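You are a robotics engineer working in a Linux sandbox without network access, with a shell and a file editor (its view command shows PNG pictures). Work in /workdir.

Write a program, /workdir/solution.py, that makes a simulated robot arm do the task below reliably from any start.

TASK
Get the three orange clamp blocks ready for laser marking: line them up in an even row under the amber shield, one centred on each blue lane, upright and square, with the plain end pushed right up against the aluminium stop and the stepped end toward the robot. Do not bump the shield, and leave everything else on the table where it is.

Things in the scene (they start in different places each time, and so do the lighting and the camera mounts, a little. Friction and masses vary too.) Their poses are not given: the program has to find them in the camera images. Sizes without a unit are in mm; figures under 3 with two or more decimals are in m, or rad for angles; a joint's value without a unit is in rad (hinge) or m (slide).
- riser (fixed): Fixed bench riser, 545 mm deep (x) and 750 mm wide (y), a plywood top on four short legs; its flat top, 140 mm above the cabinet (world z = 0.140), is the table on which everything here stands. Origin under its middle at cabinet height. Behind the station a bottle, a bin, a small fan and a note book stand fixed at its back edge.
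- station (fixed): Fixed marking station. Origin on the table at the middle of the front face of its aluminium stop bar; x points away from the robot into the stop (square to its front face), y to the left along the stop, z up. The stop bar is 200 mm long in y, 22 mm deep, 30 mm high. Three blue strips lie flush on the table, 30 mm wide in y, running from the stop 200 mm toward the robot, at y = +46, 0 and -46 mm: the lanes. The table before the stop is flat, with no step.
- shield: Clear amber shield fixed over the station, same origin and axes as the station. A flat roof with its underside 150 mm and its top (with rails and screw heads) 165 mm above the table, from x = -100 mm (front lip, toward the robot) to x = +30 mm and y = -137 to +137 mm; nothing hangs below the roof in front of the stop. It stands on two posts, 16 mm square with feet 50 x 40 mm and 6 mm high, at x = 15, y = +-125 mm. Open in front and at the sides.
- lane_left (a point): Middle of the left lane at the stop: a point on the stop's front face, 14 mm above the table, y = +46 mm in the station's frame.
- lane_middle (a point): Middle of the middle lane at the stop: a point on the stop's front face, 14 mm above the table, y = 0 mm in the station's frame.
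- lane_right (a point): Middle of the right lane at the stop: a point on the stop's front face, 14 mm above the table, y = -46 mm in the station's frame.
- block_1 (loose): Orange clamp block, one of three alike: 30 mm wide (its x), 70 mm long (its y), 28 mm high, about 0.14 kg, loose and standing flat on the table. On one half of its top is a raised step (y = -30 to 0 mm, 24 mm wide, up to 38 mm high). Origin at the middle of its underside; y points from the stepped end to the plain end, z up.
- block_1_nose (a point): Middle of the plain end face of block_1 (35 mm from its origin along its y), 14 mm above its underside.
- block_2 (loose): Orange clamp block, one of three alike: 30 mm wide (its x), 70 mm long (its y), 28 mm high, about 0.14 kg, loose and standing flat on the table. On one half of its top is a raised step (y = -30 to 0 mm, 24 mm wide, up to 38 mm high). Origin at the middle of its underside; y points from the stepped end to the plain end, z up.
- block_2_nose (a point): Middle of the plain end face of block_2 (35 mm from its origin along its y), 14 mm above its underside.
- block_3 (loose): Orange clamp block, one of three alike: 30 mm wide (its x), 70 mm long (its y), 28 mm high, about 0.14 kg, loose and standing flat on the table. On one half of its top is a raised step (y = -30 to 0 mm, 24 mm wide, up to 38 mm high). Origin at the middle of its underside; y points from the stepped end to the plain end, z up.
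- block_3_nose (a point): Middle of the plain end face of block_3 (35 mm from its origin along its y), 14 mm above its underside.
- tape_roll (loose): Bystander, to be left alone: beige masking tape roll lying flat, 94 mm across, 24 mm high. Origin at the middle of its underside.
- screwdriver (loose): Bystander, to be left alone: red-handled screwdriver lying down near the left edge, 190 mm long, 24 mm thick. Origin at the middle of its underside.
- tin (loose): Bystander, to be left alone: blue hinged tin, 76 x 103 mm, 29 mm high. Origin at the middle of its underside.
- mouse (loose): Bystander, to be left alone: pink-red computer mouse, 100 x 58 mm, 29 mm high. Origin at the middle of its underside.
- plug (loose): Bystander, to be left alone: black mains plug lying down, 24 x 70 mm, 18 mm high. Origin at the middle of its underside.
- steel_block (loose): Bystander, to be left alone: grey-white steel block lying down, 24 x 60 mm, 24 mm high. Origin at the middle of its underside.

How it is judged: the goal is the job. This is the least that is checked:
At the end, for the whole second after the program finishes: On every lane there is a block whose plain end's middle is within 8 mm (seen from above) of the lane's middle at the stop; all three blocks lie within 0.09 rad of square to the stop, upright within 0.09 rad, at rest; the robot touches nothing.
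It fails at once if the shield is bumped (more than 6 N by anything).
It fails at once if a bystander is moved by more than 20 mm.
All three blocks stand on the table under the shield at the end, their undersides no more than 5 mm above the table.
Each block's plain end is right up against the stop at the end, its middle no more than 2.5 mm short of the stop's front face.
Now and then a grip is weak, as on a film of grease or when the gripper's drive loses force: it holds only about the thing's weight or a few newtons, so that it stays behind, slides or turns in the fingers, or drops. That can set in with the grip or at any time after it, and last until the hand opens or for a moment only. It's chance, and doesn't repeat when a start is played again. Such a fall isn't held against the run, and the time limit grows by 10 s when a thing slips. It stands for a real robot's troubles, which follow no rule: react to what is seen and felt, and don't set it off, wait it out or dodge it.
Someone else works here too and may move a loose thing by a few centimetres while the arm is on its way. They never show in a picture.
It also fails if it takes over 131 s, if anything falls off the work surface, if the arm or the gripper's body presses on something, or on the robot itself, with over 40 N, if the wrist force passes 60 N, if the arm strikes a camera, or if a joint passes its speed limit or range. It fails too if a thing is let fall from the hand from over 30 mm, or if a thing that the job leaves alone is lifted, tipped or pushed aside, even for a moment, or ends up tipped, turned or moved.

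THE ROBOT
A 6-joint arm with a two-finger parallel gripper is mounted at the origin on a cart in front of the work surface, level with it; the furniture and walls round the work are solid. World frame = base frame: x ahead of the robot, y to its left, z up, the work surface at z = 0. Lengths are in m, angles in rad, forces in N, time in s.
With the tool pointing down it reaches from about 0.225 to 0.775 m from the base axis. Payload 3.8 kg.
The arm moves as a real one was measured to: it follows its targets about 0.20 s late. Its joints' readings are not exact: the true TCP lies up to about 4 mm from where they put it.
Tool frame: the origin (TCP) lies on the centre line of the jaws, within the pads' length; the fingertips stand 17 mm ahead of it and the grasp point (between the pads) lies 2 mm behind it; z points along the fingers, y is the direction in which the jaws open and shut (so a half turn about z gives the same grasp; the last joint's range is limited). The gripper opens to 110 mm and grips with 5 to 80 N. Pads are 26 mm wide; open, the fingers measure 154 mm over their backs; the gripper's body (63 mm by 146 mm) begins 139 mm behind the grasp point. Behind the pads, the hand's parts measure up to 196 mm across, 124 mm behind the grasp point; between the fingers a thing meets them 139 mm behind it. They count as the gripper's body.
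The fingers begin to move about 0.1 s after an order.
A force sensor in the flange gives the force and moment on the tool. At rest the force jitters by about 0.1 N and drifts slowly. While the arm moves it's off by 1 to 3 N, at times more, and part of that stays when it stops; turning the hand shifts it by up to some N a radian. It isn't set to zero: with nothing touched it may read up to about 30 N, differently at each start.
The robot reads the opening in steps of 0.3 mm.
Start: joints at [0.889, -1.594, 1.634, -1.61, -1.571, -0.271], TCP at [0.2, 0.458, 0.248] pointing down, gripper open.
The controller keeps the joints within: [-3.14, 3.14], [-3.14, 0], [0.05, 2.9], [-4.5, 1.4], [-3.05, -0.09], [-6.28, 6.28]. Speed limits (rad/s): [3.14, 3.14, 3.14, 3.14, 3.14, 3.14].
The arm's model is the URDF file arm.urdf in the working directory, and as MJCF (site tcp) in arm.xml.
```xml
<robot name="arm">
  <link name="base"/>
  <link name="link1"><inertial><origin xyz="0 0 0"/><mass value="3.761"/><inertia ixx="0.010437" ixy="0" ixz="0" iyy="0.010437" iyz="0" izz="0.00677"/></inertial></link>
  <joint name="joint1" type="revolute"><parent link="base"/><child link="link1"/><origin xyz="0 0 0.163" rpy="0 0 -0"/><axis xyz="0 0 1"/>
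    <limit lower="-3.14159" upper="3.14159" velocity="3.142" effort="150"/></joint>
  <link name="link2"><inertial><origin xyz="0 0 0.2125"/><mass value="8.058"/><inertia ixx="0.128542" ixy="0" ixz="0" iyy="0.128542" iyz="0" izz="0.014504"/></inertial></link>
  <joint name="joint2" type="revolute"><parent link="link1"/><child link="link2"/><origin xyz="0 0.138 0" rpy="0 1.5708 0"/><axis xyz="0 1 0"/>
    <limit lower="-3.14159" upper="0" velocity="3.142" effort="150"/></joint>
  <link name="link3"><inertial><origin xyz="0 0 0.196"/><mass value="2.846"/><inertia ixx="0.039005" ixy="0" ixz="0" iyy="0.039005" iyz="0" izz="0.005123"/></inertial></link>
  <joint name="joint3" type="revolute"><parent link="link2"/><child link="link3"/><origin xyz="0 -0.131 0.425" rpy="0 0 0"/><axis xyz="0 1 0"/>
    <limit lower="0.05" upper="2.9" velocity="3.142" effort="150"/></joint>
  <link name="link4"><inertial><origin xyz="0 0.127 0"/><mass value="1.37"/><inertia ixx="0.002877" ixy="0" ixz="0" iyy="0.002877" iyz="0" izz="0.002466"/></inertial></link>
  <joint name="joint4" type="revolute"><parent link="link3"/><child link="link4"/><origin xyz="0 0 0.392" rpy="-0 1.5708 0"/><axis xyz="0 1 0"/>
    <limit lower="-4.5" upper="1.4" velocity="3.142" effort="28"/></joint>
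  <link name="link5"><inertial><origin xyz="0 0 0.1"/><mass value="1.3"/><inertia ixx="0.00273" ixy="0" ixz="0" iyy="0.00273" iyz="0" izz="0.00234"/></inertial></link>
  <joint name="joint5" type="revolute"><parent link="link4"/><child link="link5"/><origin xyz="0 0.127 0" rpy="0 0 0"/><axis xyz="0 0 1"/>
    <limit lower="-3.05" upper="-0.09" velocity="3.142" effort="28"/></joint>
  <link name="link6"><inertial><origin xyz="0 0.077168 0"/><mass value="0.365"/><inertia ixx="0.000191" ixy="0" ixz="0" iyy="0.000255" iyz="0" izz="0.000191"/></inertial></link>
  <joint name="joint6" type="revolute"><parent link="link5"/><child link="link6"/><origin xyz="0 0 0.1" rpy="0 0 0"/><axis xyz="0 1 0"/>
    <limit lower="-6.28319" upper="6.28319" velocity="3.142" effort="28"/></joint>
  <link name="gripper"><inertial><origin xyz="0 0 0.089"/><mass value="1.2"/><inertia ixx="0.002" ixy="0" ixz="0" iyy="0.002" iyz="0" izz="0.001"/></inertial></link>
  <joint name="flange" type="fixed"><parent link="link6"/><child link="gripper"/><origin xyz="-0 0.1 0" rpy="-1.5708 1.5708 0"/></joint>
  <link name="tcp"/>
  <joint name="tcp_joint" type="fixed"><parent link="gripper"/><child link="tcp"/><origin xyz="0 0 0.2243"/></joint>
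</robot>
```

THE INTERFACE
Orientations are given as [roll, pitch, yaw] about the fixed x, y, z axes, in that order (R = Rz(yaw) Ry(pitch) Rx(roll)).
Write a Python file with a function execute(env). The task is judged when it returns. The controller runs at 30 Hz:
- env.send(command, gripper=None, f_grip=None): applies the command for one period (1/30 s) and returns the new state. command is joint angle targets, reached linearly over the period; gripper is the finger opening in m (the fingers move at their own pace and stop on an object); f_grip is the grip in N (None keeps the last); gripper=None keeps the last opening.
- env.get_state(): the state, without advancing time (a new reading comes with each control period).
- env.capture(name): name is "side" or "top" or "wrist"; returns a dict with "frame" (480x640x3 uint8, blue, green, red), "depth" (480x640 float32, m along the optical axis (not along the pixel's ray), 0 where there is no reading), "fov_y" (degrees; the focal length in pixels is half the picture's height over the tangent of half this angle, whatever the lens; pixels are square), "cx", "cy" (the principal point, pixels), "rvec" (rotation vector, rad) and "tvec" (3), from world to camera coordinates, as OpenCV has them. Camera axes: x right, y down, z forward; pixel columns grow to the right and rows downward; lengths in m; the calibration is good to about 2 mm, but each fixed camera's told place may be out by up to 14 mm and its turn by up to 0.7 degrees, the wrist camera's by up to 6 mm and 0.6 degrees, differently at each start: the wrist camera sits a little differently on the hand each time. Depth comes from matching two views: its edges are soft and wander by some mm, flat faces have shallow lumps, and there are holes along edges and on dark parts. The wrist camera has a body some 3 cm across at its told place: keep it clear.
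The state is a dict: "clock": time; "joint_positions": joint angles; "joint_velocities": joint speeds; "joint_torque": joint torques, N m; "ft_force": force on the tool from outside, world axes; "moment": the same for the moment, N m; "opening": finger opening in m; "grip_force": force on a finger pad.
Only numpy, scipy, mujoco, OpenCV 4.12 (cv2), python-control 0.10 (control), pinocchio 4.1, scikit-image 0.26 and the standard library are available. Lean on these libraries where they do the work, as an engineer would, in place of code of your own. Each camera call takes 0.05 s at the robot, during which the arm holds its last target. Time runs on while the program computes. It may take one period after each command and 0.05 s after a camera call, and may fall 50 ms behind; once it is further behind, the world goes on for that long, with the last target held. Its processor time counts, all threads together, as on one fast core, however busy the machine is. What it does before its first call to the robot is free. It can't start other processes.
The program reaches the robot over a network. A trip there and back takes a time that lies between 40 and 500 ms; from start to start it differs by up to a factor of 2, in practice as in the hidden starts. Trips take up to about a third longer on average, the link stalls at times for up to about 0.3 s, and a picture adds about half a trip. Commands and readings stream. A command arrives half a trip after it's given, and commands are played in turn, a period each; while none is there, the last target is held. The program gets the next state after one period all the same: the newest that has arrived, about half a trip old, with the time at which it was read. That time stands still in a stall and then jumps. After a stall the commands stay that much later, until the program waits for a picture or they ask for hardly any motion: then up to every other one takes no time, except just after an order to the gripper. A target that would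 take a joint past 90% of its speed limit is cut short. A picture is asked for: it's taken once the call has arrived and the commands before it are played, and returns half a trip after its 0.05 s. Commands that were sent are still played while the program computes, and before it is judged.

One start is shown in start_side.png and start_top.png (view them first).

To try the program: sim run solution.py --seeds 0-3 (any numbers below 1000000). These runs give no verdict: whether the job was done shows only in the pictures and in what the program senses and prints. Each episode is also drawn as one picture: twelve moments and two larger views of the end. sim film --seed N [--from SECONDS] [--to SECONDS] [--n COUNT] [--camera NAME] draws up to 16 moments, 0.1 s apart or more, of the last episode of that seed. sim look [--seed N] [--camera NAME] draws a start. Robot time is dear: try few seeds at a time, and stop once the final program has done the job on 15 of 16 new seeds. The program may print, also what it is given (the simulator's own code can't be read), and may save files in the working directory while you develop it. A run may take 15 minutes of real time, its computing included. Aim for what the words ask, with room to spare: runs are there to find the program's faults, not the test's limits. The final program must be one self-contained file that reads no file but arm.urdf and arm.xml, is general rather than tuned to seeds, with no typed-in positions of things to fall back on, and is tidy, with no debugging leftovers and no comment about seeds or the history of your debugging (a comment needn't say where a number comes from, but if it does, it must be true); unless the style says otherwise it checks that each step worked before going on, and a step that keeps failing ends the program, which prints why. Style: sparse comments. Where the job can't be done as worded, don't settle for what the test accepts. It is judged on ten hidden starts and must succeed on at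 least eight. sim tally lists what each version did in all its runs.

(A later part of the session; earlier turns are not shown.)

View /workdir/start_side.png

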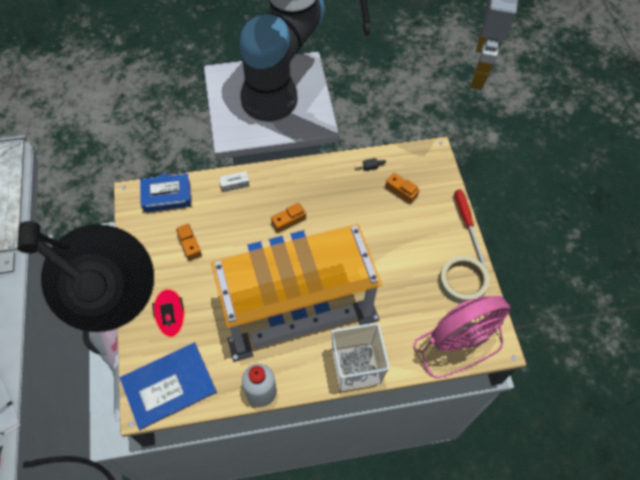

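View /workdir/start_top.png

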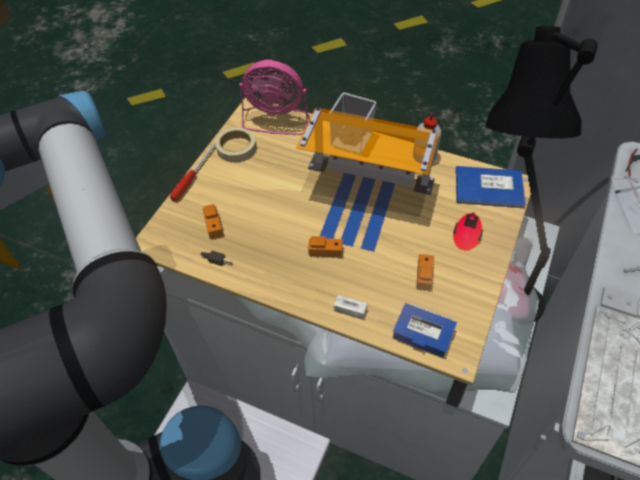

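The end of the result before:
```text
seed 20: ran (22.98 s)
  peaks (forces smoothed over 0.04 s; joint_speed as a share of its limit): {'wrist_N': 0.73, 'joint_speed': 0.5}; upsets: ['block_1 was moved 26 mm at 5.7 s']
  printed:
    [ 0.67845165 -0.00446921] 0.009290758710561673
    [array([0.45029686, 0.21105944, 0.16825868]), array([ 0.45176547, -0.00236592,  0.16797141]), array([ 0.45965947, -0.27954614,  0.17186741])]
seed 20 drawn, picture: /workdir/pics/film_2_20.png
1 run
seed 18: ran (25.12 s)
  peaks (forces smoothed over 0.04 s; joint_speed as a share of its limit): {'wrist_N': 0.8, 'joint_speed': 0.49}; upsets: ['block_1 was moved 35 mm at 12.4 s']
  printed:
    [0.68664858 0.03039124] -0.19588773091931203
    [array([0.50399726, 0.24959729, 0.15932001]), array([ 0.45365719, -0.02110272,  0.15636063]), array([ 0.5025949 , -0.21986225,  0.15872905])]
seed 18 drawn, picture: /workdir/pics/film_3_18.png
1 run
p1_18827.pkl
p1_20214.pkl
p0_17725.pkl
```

```bash
cd /workdir; cat > dev/a2.py <<'E'
exec(open("dev/probe1.py").read())
np.set_printoptions(precision=4,suppress=True,linewidth=200)
for k,fn in enumerate(("data/p1_20214.pkl","data/p1_18827.pkl")):
    d=pickle.load(open(fn,"rb"));ims=[]
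    for n in("w0","b0","survey","b1","b2","t0","t1"):
        c=d[n];p,R=fk(c["q"]);Rc=cv2.Rodrigues(c["rvec"])[0];pc=-Rc.T@c["tvec"]
        P=cloud(c);kk=(abs(P[...,2]-.14)<.012)&(c["depth"]>0);X=P[kk]
        A=np.c_[X[:,:2]-p[:2],np.ones(len(X))];co=np.linalg.lstsq(A,X[:,2]-.14,rcond=None)[0]
        print(n,"cam",R.T@(pc-p)*1000,cv2.Rodrigues(R.T@Rc.T)[0].ravel(),"plane",co*1000,np.std(A@co-X[:,2])*1000,"qerr",(c["q"]-c["qc"])*1000,c["fov_y"])
        if n!="w0":
            im=cv2.applyColorMap((np.clip((P[...,2]-.125)/.06,0,1)*255).astype(np.uint8),cv2.COLORMAP_TURBO);im[c["depth"]==0]=0
            ims.append(np.vstack([c["frame"],im]))
    cv2.imwrite("pics/%s.png"%"ab"[k],np.vstack([np.hstack(ims[:3]),np.hstack(ims[3:])]))
E
python dev/a2.py
```

View /workdir/pics/a.png

View /workdir/pics/b.png

```text
w0 cam [ -67.1007   -2.4174 -204.5135] [-0.1589  0.1593 -1.5636] plane [ -5.9355 -71.4396  -1.5737] 2.6271644058277905 qerr [0. 0. 0. 0. 0. 0.] 54.21724919073151
b0 cam [ -67.1199   -2.4478 -204.5255] [-0.159   0.1593 -1.5634] plane [14.6411 -2.0911  5.6168] 0.938763551949387 qerr [ 0.0112 -0.0058  0.0035  0.0066  0.0047  0.0675] 54.21724919073151
survey cam [ -67.0982   -2.4484 -204.5035] [-0.159   0.1593 -1.5636] plane [15.8019 -4.3012  5.5999] 1.0919706896556005 qerr [ 0.0105 -0.0037  0.0074 -0.0012  0.0048  0.0171] 54.21724919073151
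b1 cam [ -67.1032   -2.4164 -204.5343] [-0.1589  0.1593 -1.5636] plane [15.5617 -4.4745  5.537 ] 0.8565105625607248 qerr [-0.0033  0.001  -0.0103  0.0118  0.0048  0.0033] 54.21724919073151
b2 cam [ -67.1183   -2.4427 -204.51  ] [-0.1589  0.1593 -1.5637] plane [ 10.8528 -10.6124   5.6986] 1.1119054547248242 qerr [ 0.0134 -0.0061  0.0069  0.0017 -0.0072  0.0017] 54.21724919073151
t0 cam [ -67.0985   -2.4051 -204.5118] [-0.1589  0.1592 -1.5636] plane [13.5845 -7.3906  4.4842] 0.9907241022252588 qerr [-0.0005 -0.0018 -0.0165  0.0052 -0.003   0.0047] 54.21724919073151
t1 cam [ -67.1035   -2.4165 -204.5242] [-0.159   0.1593 -1.5636] plane [14.2785 -6.9967  4.7424] 0.8974332127625424 qerr [-0.0037 -0.009   0.0066  0.0139 -0.0007  0.0069] 54.21724919073151
w0 cam [ -67.1064   -2.4084 -204.5033] [-0.1589  0.1593 -1.5636] plane [  6.042  -64.007   -1.2796] 2.8643269142315178 qerr [0. 0. 0. 0. 0. 0.] 54.21724919073151
b0 cam [ -67.1357   -2.4371 -204.5116] [-0.1589  0.1593 -1.5634] plane [8.2971 1.2295 7.3453] 0.8803203964251304 qerr [ 0.0075 -0.0088  0.0027 -0.0014 -0.0073  0.0278] 54.21724919073151
survey cam [ -67.109    -2.4305 -204.4948] [-0.159   0.1593 -1.5636] plane [ 9.1273 -0.7401  7.1624] 0.9210876195793625 qerr [ 0.0022  0.0072 -0.0046 -0.0107  0.0047 -0.0012] 54.21724919073151
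b1 cam [ -67.1111   -2.4582 -204.5372] [-0.1589  0.1593 -1.5636] plane [ 8.7631 -2.0248  6.9478] 0.8729552789510475 qerr [ 0.0166  0.0015 -0.0036  0.0053  0.0047  0.0132] 54.21724919073151
b2 cam [ -67.1239   -2.4226 -204.5025] [-0.159   0.1593 -1.5636] plane [ 6.9529 -4.3853  7.2589] 0.8709583038829898 qerr [ 0.0033  0.0039  0.0005 -0.0013  0.0047  0.0037] 54.21724919073151
t0 cam [ -67.0914   -2.39   -204.5024] [-0.1589  0.1593 -1.5636] plane [8.128  1.7147 8.2407] 0.8579393515757451 qerr [-0.0124  0.0005 -0.007   0.0216  0.0082 -0.0006] 54.21724919073151
t1 cam [ -67.1119   -2.4053 -204.5106] [-0.159   0.1593 -1.5636] plane [7.3825 1.5665 8.3379] 0.8607951412709388 qerr [ 0.006  -0.0041 -0.0013  0.0008 -0.0013  0.0006] 54.21724919073151
```

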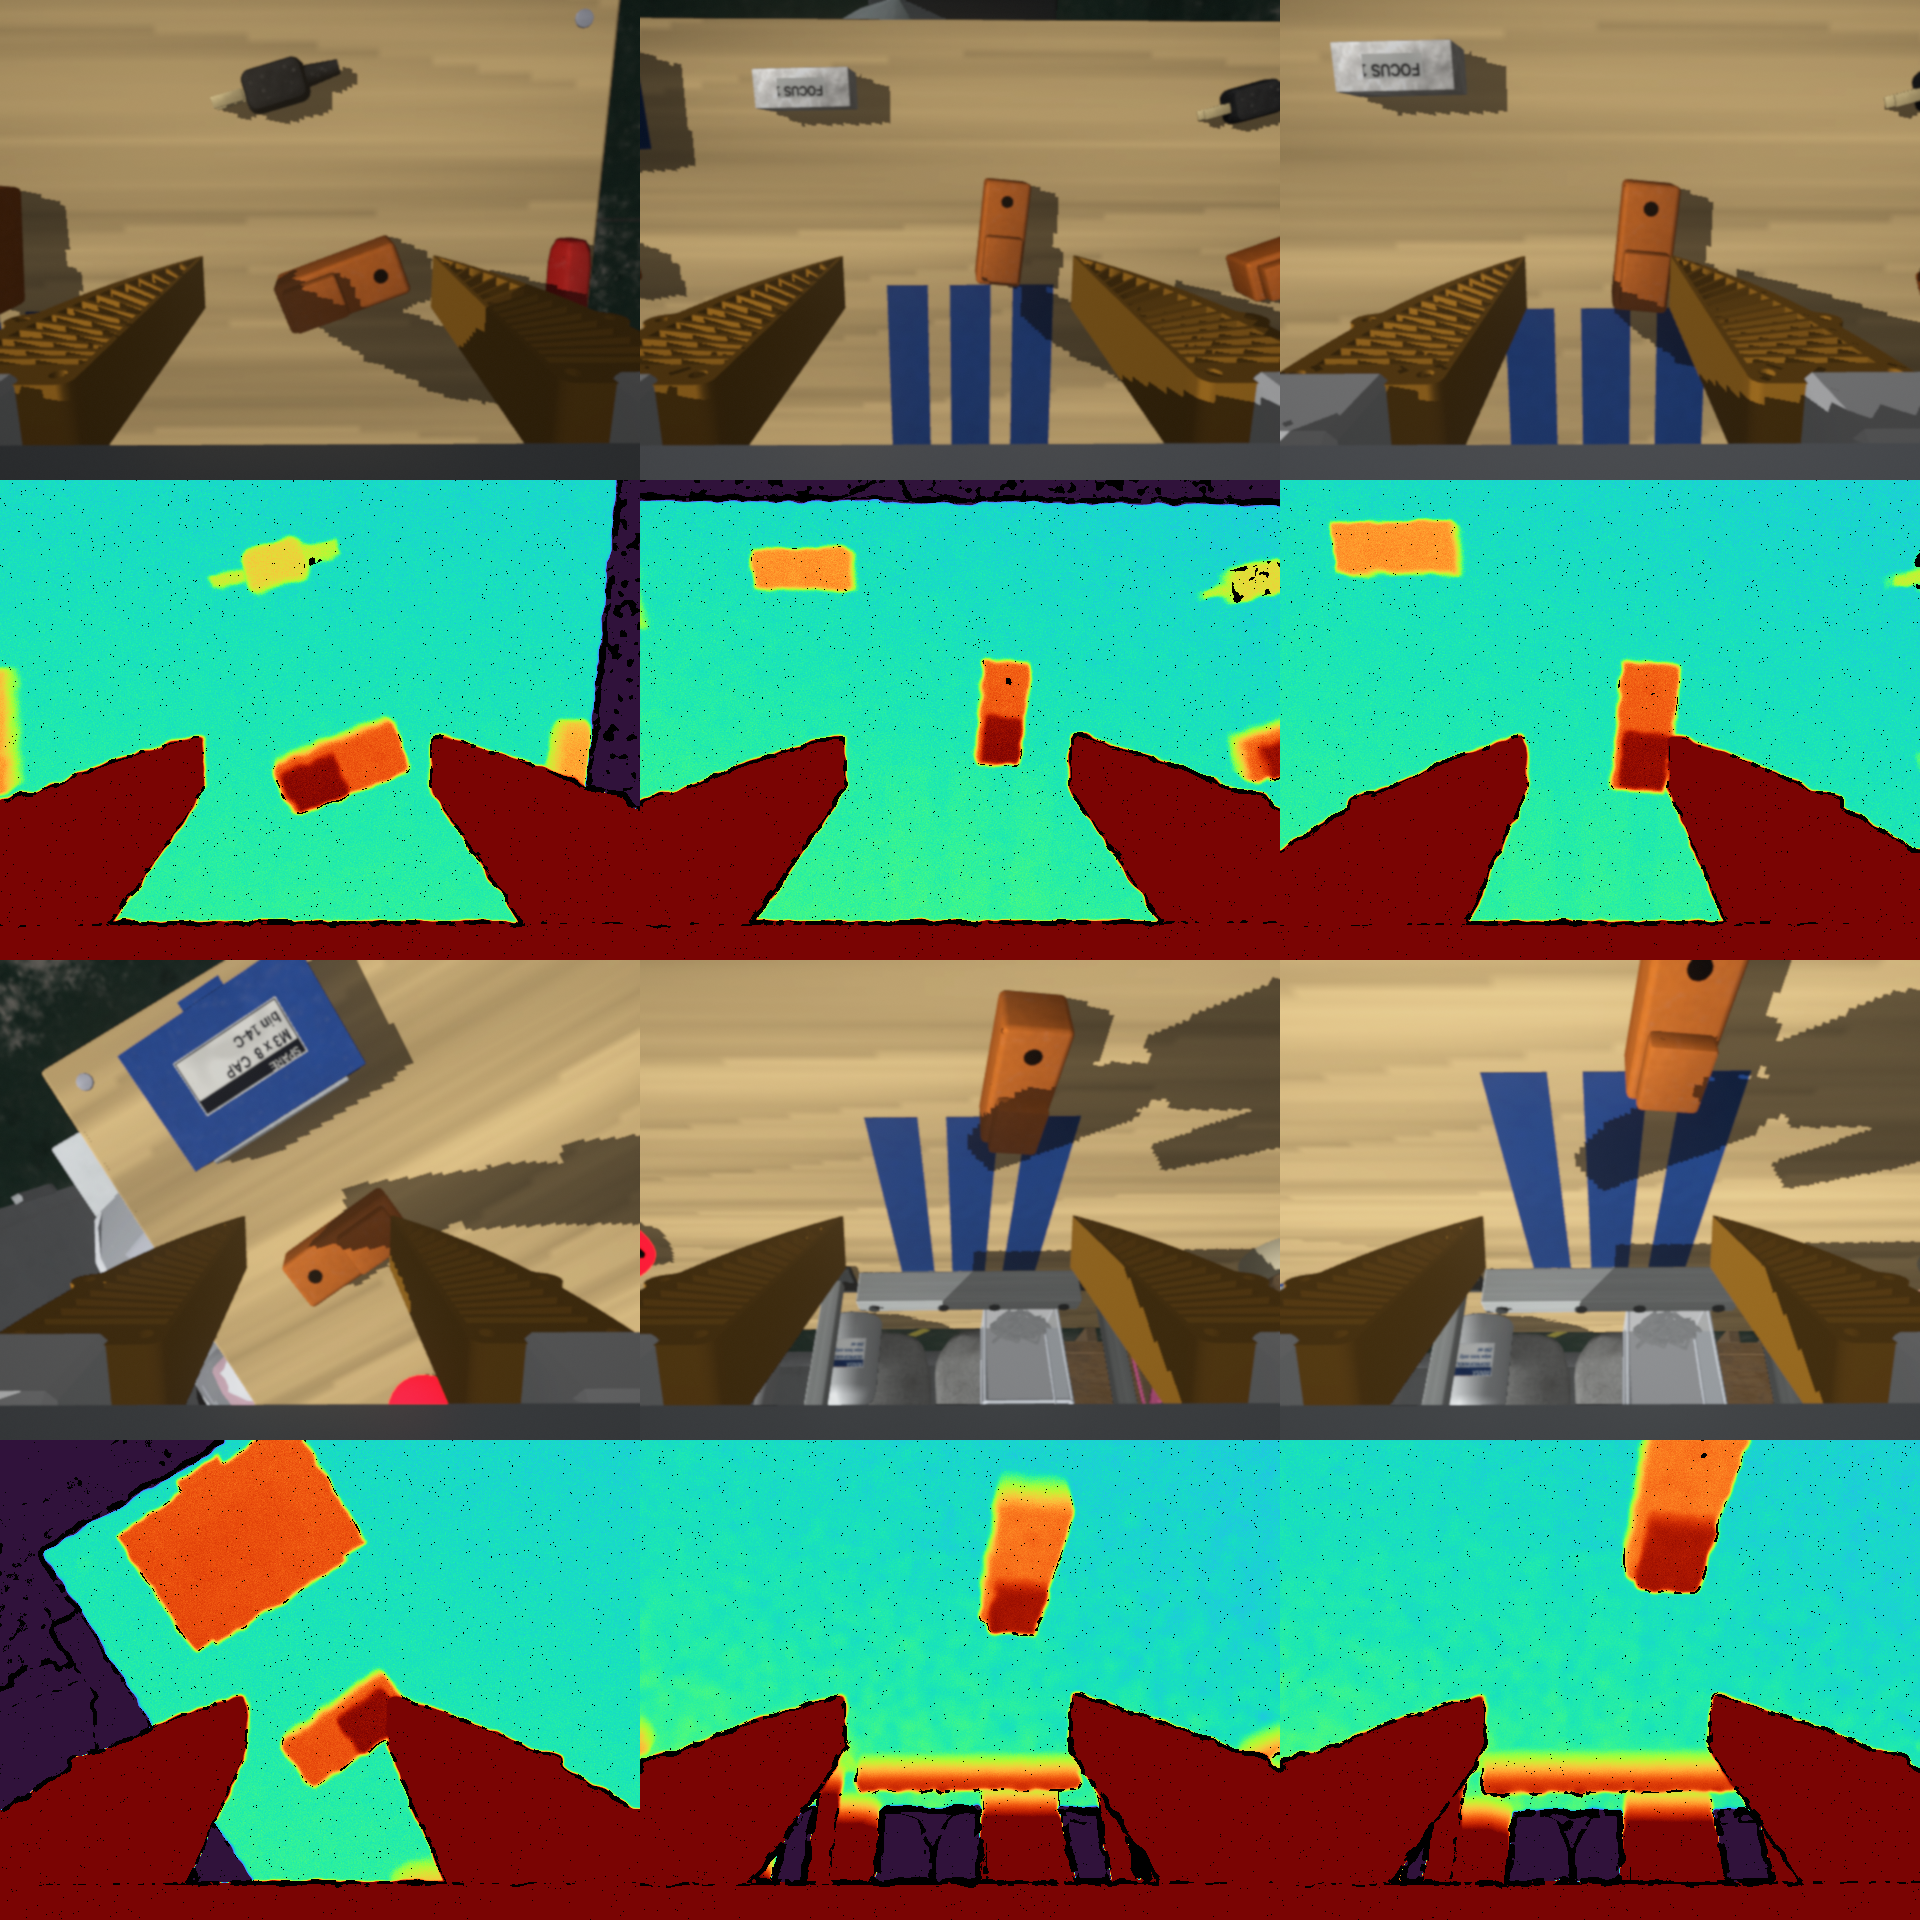

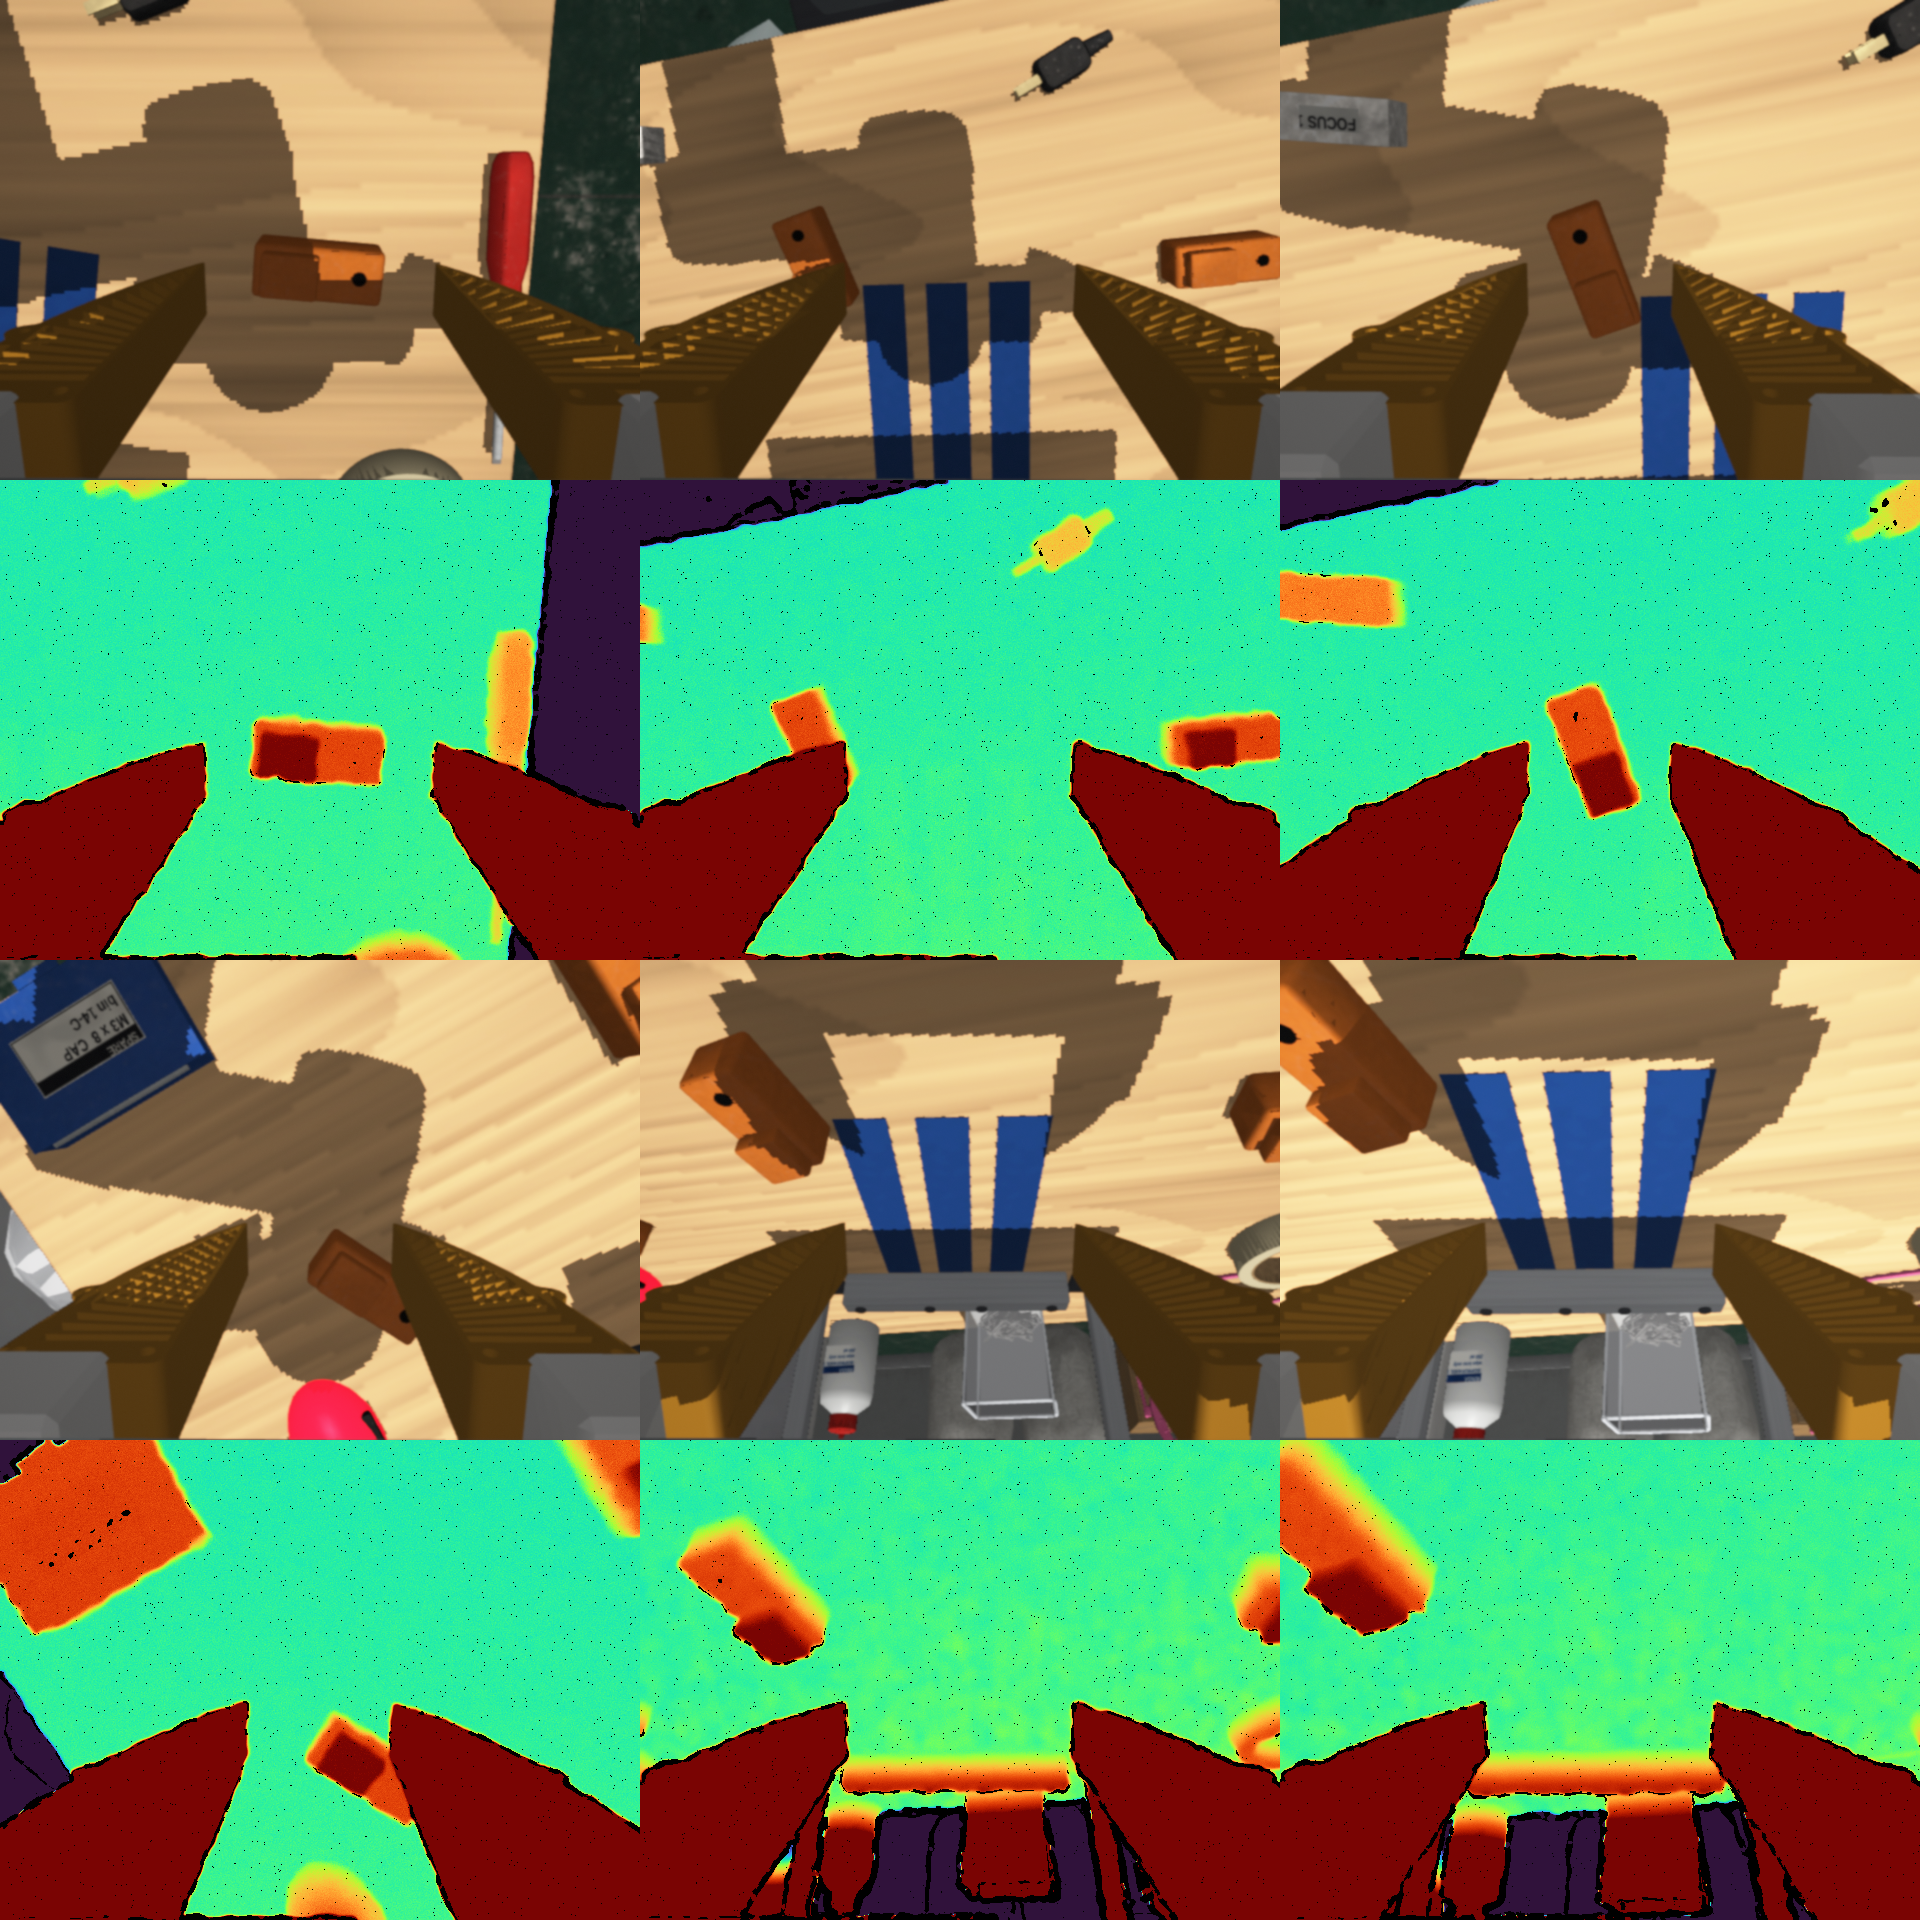

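```bash
cd /workdir; cat > dev/a3.py <<'E'
exec(open("dev/probe1.py").read())
import matplotlib.pyplot as plt
np.set_printoptions(precision=3,suppress=True,linewidth=200)
d0=pickle.load(open("data/p0_17725.pkl","rb"));d0["wrist"]["q"]=d0["state"]["joint_positions"]
cs=[d0["wrist"]]+[pickle.load(open(fn,"rb"))["survey"] for fn in ("data/p1_20214.pkl","data/p1_18827.pkl")]
fig,ax=plt.subplots(3,4,figsize=(22,15))
for i,c in enumerate(cs):
    p,R=fk(c["q"]);T=(cloud(c)-p)@R*1000;k=(c["depth"]>0)&(c["depth"]<.25)
    k=cv2.erode(cv2.morphologyEx(k.astype(np.uint8),cv2.MORPH_CLOSE,np.ones((3,3))),np.ones((5,5)))&k>0
    X=T[k]
    for s in(-1,1):
        A=X[(abs(X[:,1]*s-55)<7)&(X[:,0]>-5)&(X[:,0]<9)&(X[:,2]>-90)&(X[:,2]<5)]
        co=np.linalg.lstsq(np.c_[A[:,0],A[:,2],np.ones(len(A))],A[:,1],rcond=None)[0];print(i,s,len(A),co*[1000,1000,1],c["cx"],c["cy"])
    L=X[X[:,1]<0]
    ax[i,0].scatter(L[:,1],L[:,2],c=L[:,0],s=.5,vmin=-18,vmax=-4,cmap="turbo");ax[i,1].scatter(L[:,0],L[:,2],c=L[:,1],s=.5,vmin=-80,vmax=-45,cmap="turbo")
    ax[i,1].set_xlim(-30,30)
    ax[i,2].imshow(c["frame"][240:340,150:250,::-1],extent=(149.5,249.5,339.5,239.5));ax[i,3].imshow(c["depth"][240:340,150:250],extent=(149.5,249.5,339.5,239.5),vmin=.18,vmax=.26,cmap="turbo")
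for a in ax.flat:a.set_aspect("equal");a.grid()
plt.tight_layout();plt.savefig("pics/a.png",dpi=80)
# tracking
log=pickle.load(open("data/p1_20214.pkl","rb"))["log"]
fig,ax=plt.subplots(3,1,figsize=(18,12))
t=np.array([s["clock"] for _,s in log]);ax[0].plot(t,[q[0] for q,_ in log],'.-');ax[0].plot(t,[s["joint_positions"][0] for _,s in log],'.-')
ax[1].plot(t,[s["ft_force"] for _,s in log]);ax[2].plot(t,[s["opening"] for _,s in log]);plt.tight_layout();plt.savefig("pics/b.png",dpi=80)
E
python dev/a3.py
```

View /workdir/pics/a.png

View /workdir/pics/b.png

```text
0 -1 3221 [-10.421   6.514 -51.225] 320.94789825712064 237.34752891574016
0 1 4014 [-18.717   3.772  58.749] 320.94789825712064 237.34752891574016
1 -1 3595 [ 24.433   6.448 -55.618] 320.94789825712064 237.34752891574016
1 1 3554 [22.369  2.946 53.963] 320.94789825712064 237.34752891574016
2 -1 3490 [-29.83    6.971 -55.895] 320.94789825712064 237.34752891574016
2 1 3691 [-38.814   2.142  53.474] 320.94789825712064 237.34752891574016
```

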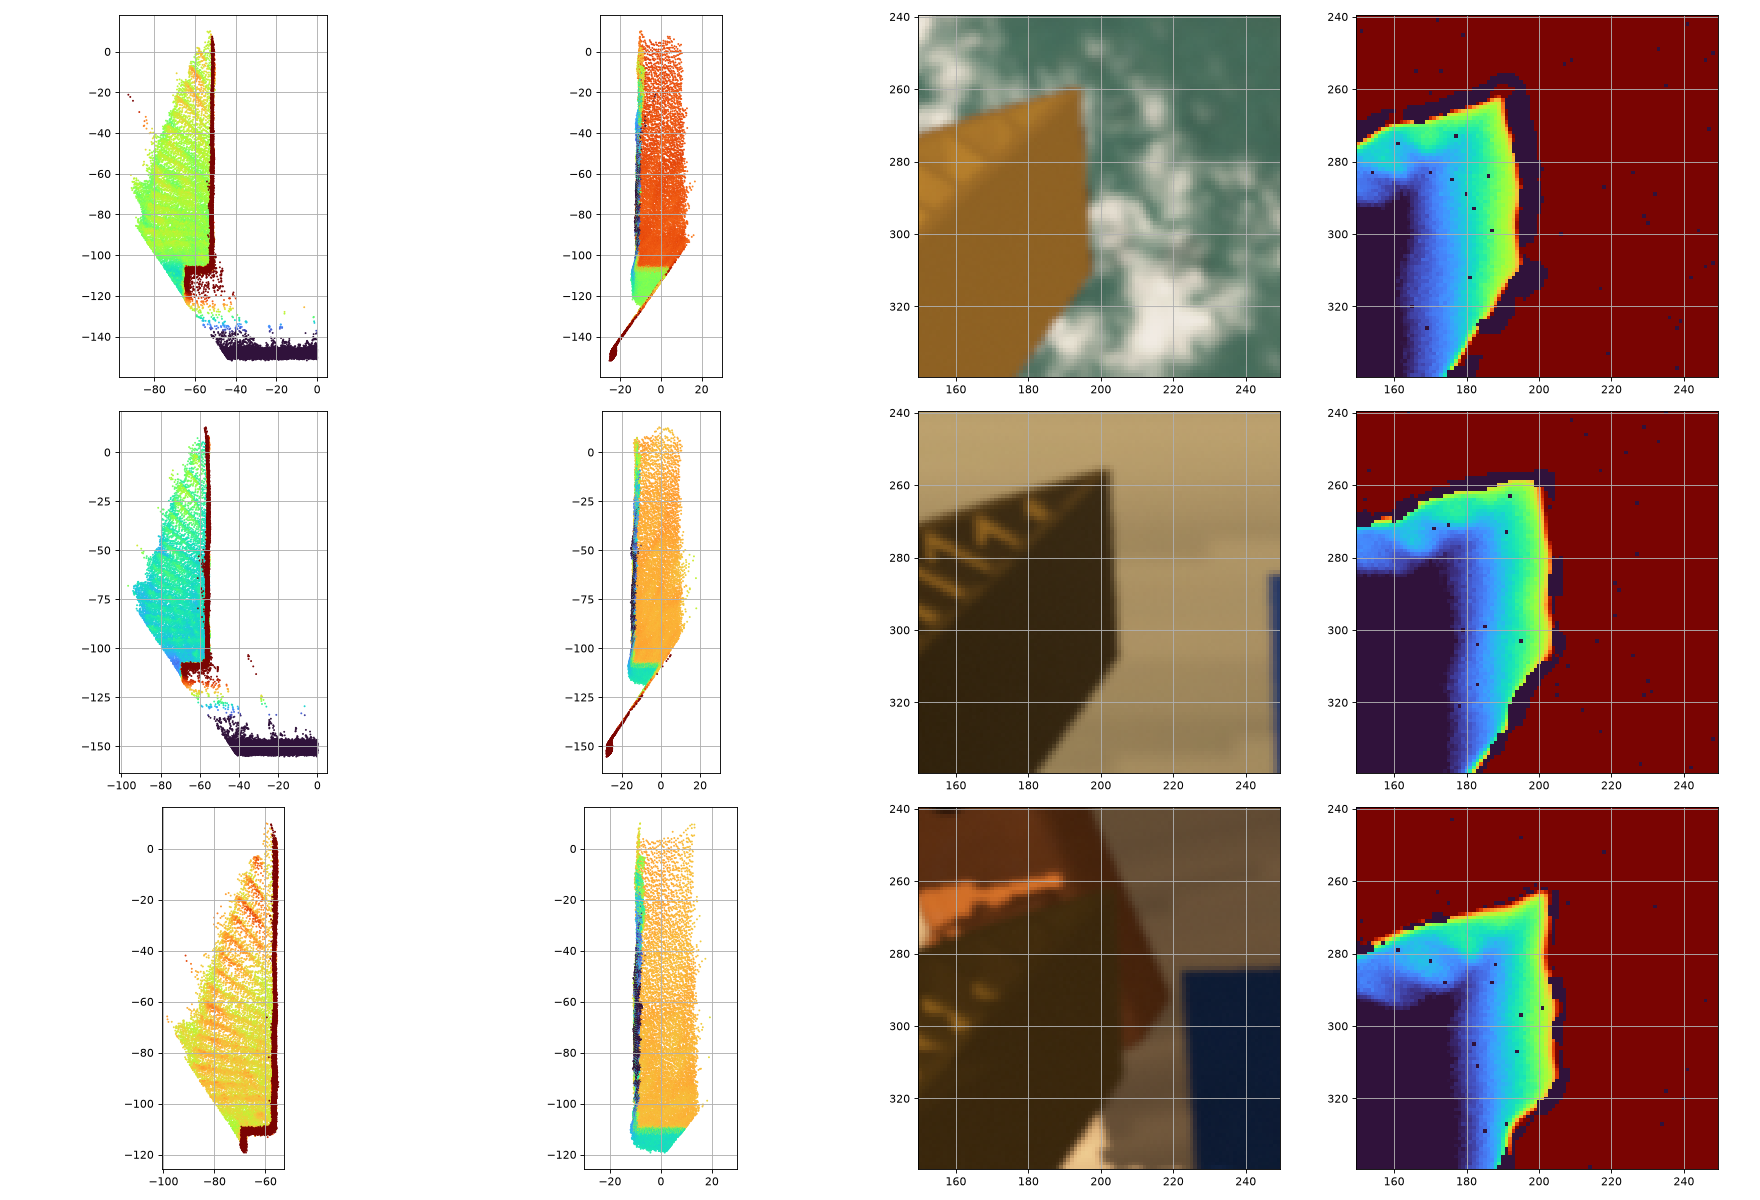

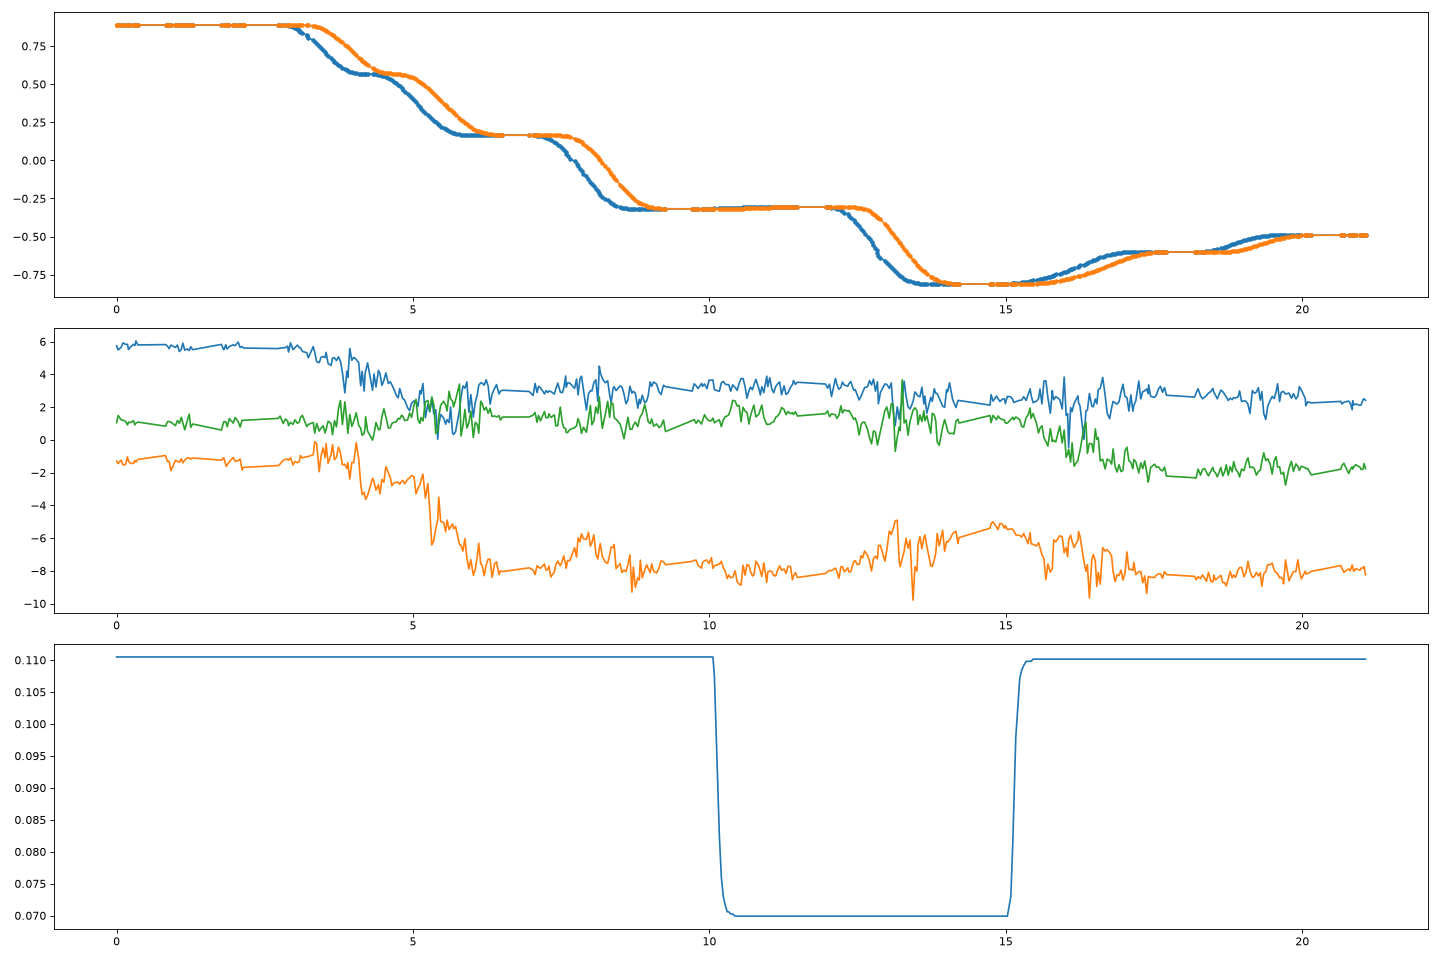

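```bash
cd /workdir; cat > dev/a4.py <<'E'
exec(open("dev/probe1.py").read())
import matplotlib.pyplot as plt
from scipy.optimize import least_squares
np.set_printoptions(precision=2,suppress=True,linewidth=200)
d0=pickle.load(open("data/p0_17725.pkl","rb"));d0["wrist"]["q"]=d0["state"]["joint_positions"]
ds=[pickle.load(open(fn,"rb")) for fn in ("data/p1_20214.pkl","data/p1_18827.pkl")]
cs=[d0["wrist"]]+[d[n] for d in ds for n in("w0","b0","survey","t0")]
fig,ax=plt.subplots(3,4,figsize=(20,15));ax=ax.ravel();j=0
for i,c in enumerate(cs):
    p,R=fk(c["q"]);T=(cloud(c)-p)@R;k=(c["depth"]>0)&(c["depth"]<.235)
    k=cv2.erode(cv2.morphologyEx(k.astype(np.uint8),cv2.MORPH_CLOSE,np.ones((3,3))),np.ones((7,7)))&k>0
    X=T[k][::3].astype(float);w=np.zeros(6)
    for g in(.008,.004,.002,.002):
        Y=Rot.from_rotvec(w[3:]).apply(X)+w[:3];x,y,z=Y.T;a=abs(y)-.055
        sel=[(abs(a)<g)&(abs(x)<.012-g)&(z>-.1+g)&(z<0),(abs(x+.0125)<g)&(a>g+.002)&(a<.028)&(z>-.1+g)&(z<-.01),(abs(z+.106)<g)&(abs(x+.002)<.008)&(a>.003)&(a<.009)]
        def res(w):
            Y=Rot.from_rotvec(w[3:]).apply(X)+w[:3]
            return np.r_[abs(Y[sel[0],1])-.055,Y[sel[1],0]+.0125,Y[sel[2],2]+.106]
        w=least_squares(res,w,loss="soft_l1",f_scale=.0005).x
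    print(i,w*1000,[s.sum() for s in sel])
    if i in(0,2,6):
        Rc=cv2.Rodrigues(c["rvec"])[0];f=240/np.tan(np.radians(c["fov_y"])/2)
        for s in(-1,1):
            M=np.array([[-.013,s*.055,-.02],[-.013,s*.055,.017],[.013,s*.055,.017],[.013,s*.055,-.02]]);W=Rot.from_rotvec(w[3:]).inv().apply(M-w[:3])@R.T+p
            C=W@Rc.T+c["tvec"];uv=C[:,:2]/C[:,2:]*f+[c["cx"],c["cy"]]
            ax[j].imshow(c["frame"][...,::-1]);ax[j].plot(*uv.T,'r',lw=.7);ax[j].set_xlim(uv[1,0]-40,uv[1,0]+40);ax[j].set_ylim(330,245);j+=1
for d in ds:
  for n in("b0","t0","top"):
    c=d[n];f=c["frame"].reshape(-1,3)[::5].astype(float)+2;h=cloud(c)[...,2].ravel()[::5];k=(h>.12)&(h<.32)
    f=f[k];ax[j].scatter(np.log(f[:,2]/f[:,1]),np.log(f[:,1]/f[:,0]),c=np.clip(f[:,::-1]/255,0,1),s=1);ax[j].grid();ax[j].set_xlim(-1,1.5);ax[j].set_ylim(-1.2,2);j+=1
plt.tight_layout();plt.savefig("pics/a.png",dpi=80)
E
python dev/a4.py
```

View /workdir/pics/a.png

```text
0 [ -2.67  -3.65   1.42   3.63 -15.5    2.07] [np.int64(4034), np.int64(4393), np.int64(866)]
1 [ -0.32   0.86   3.39   1.81 -17.78   0.22] [np.int64(4176), np.int64(4436), np.int64(795)]
2 [ -0.3    0.86   3.38   2.26 -18.23  -0.07] [np.int64(4267), np.int64(4500), np.int64(808)]
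3 [ -0.31   0.91   3.37   2.45 -17.99  -0.07] [np.int64(4231), np.int64(4412), np.int64(796)]
4 [ -0.24   0.76   3.34   3.07 -17.52   0.37] [np.int64(4198), np.int64(4441), np.int64(768)]
5 [ -3.78   1.51   4.78   1.16 -13.85  -7.  ] [np.int64(4338), np.int64(4831), np.int64(1103)]
6 [-3.4   1.53  4.82  1.15 -9.99 -7.09] [np.int64(4442), np.int64(4944), np.int64(1083)]
7 [ -3.69   1.51   4.79   1.32 -13.08  -6.94] [np.int64(4388), np.int64(4895), np.int64(1096)]
8 [ -3.66   1.46   4.82   1.72 -12.57  -6.47] [np.int64(4343), np.int64(4926), np.int64(1096)]
```

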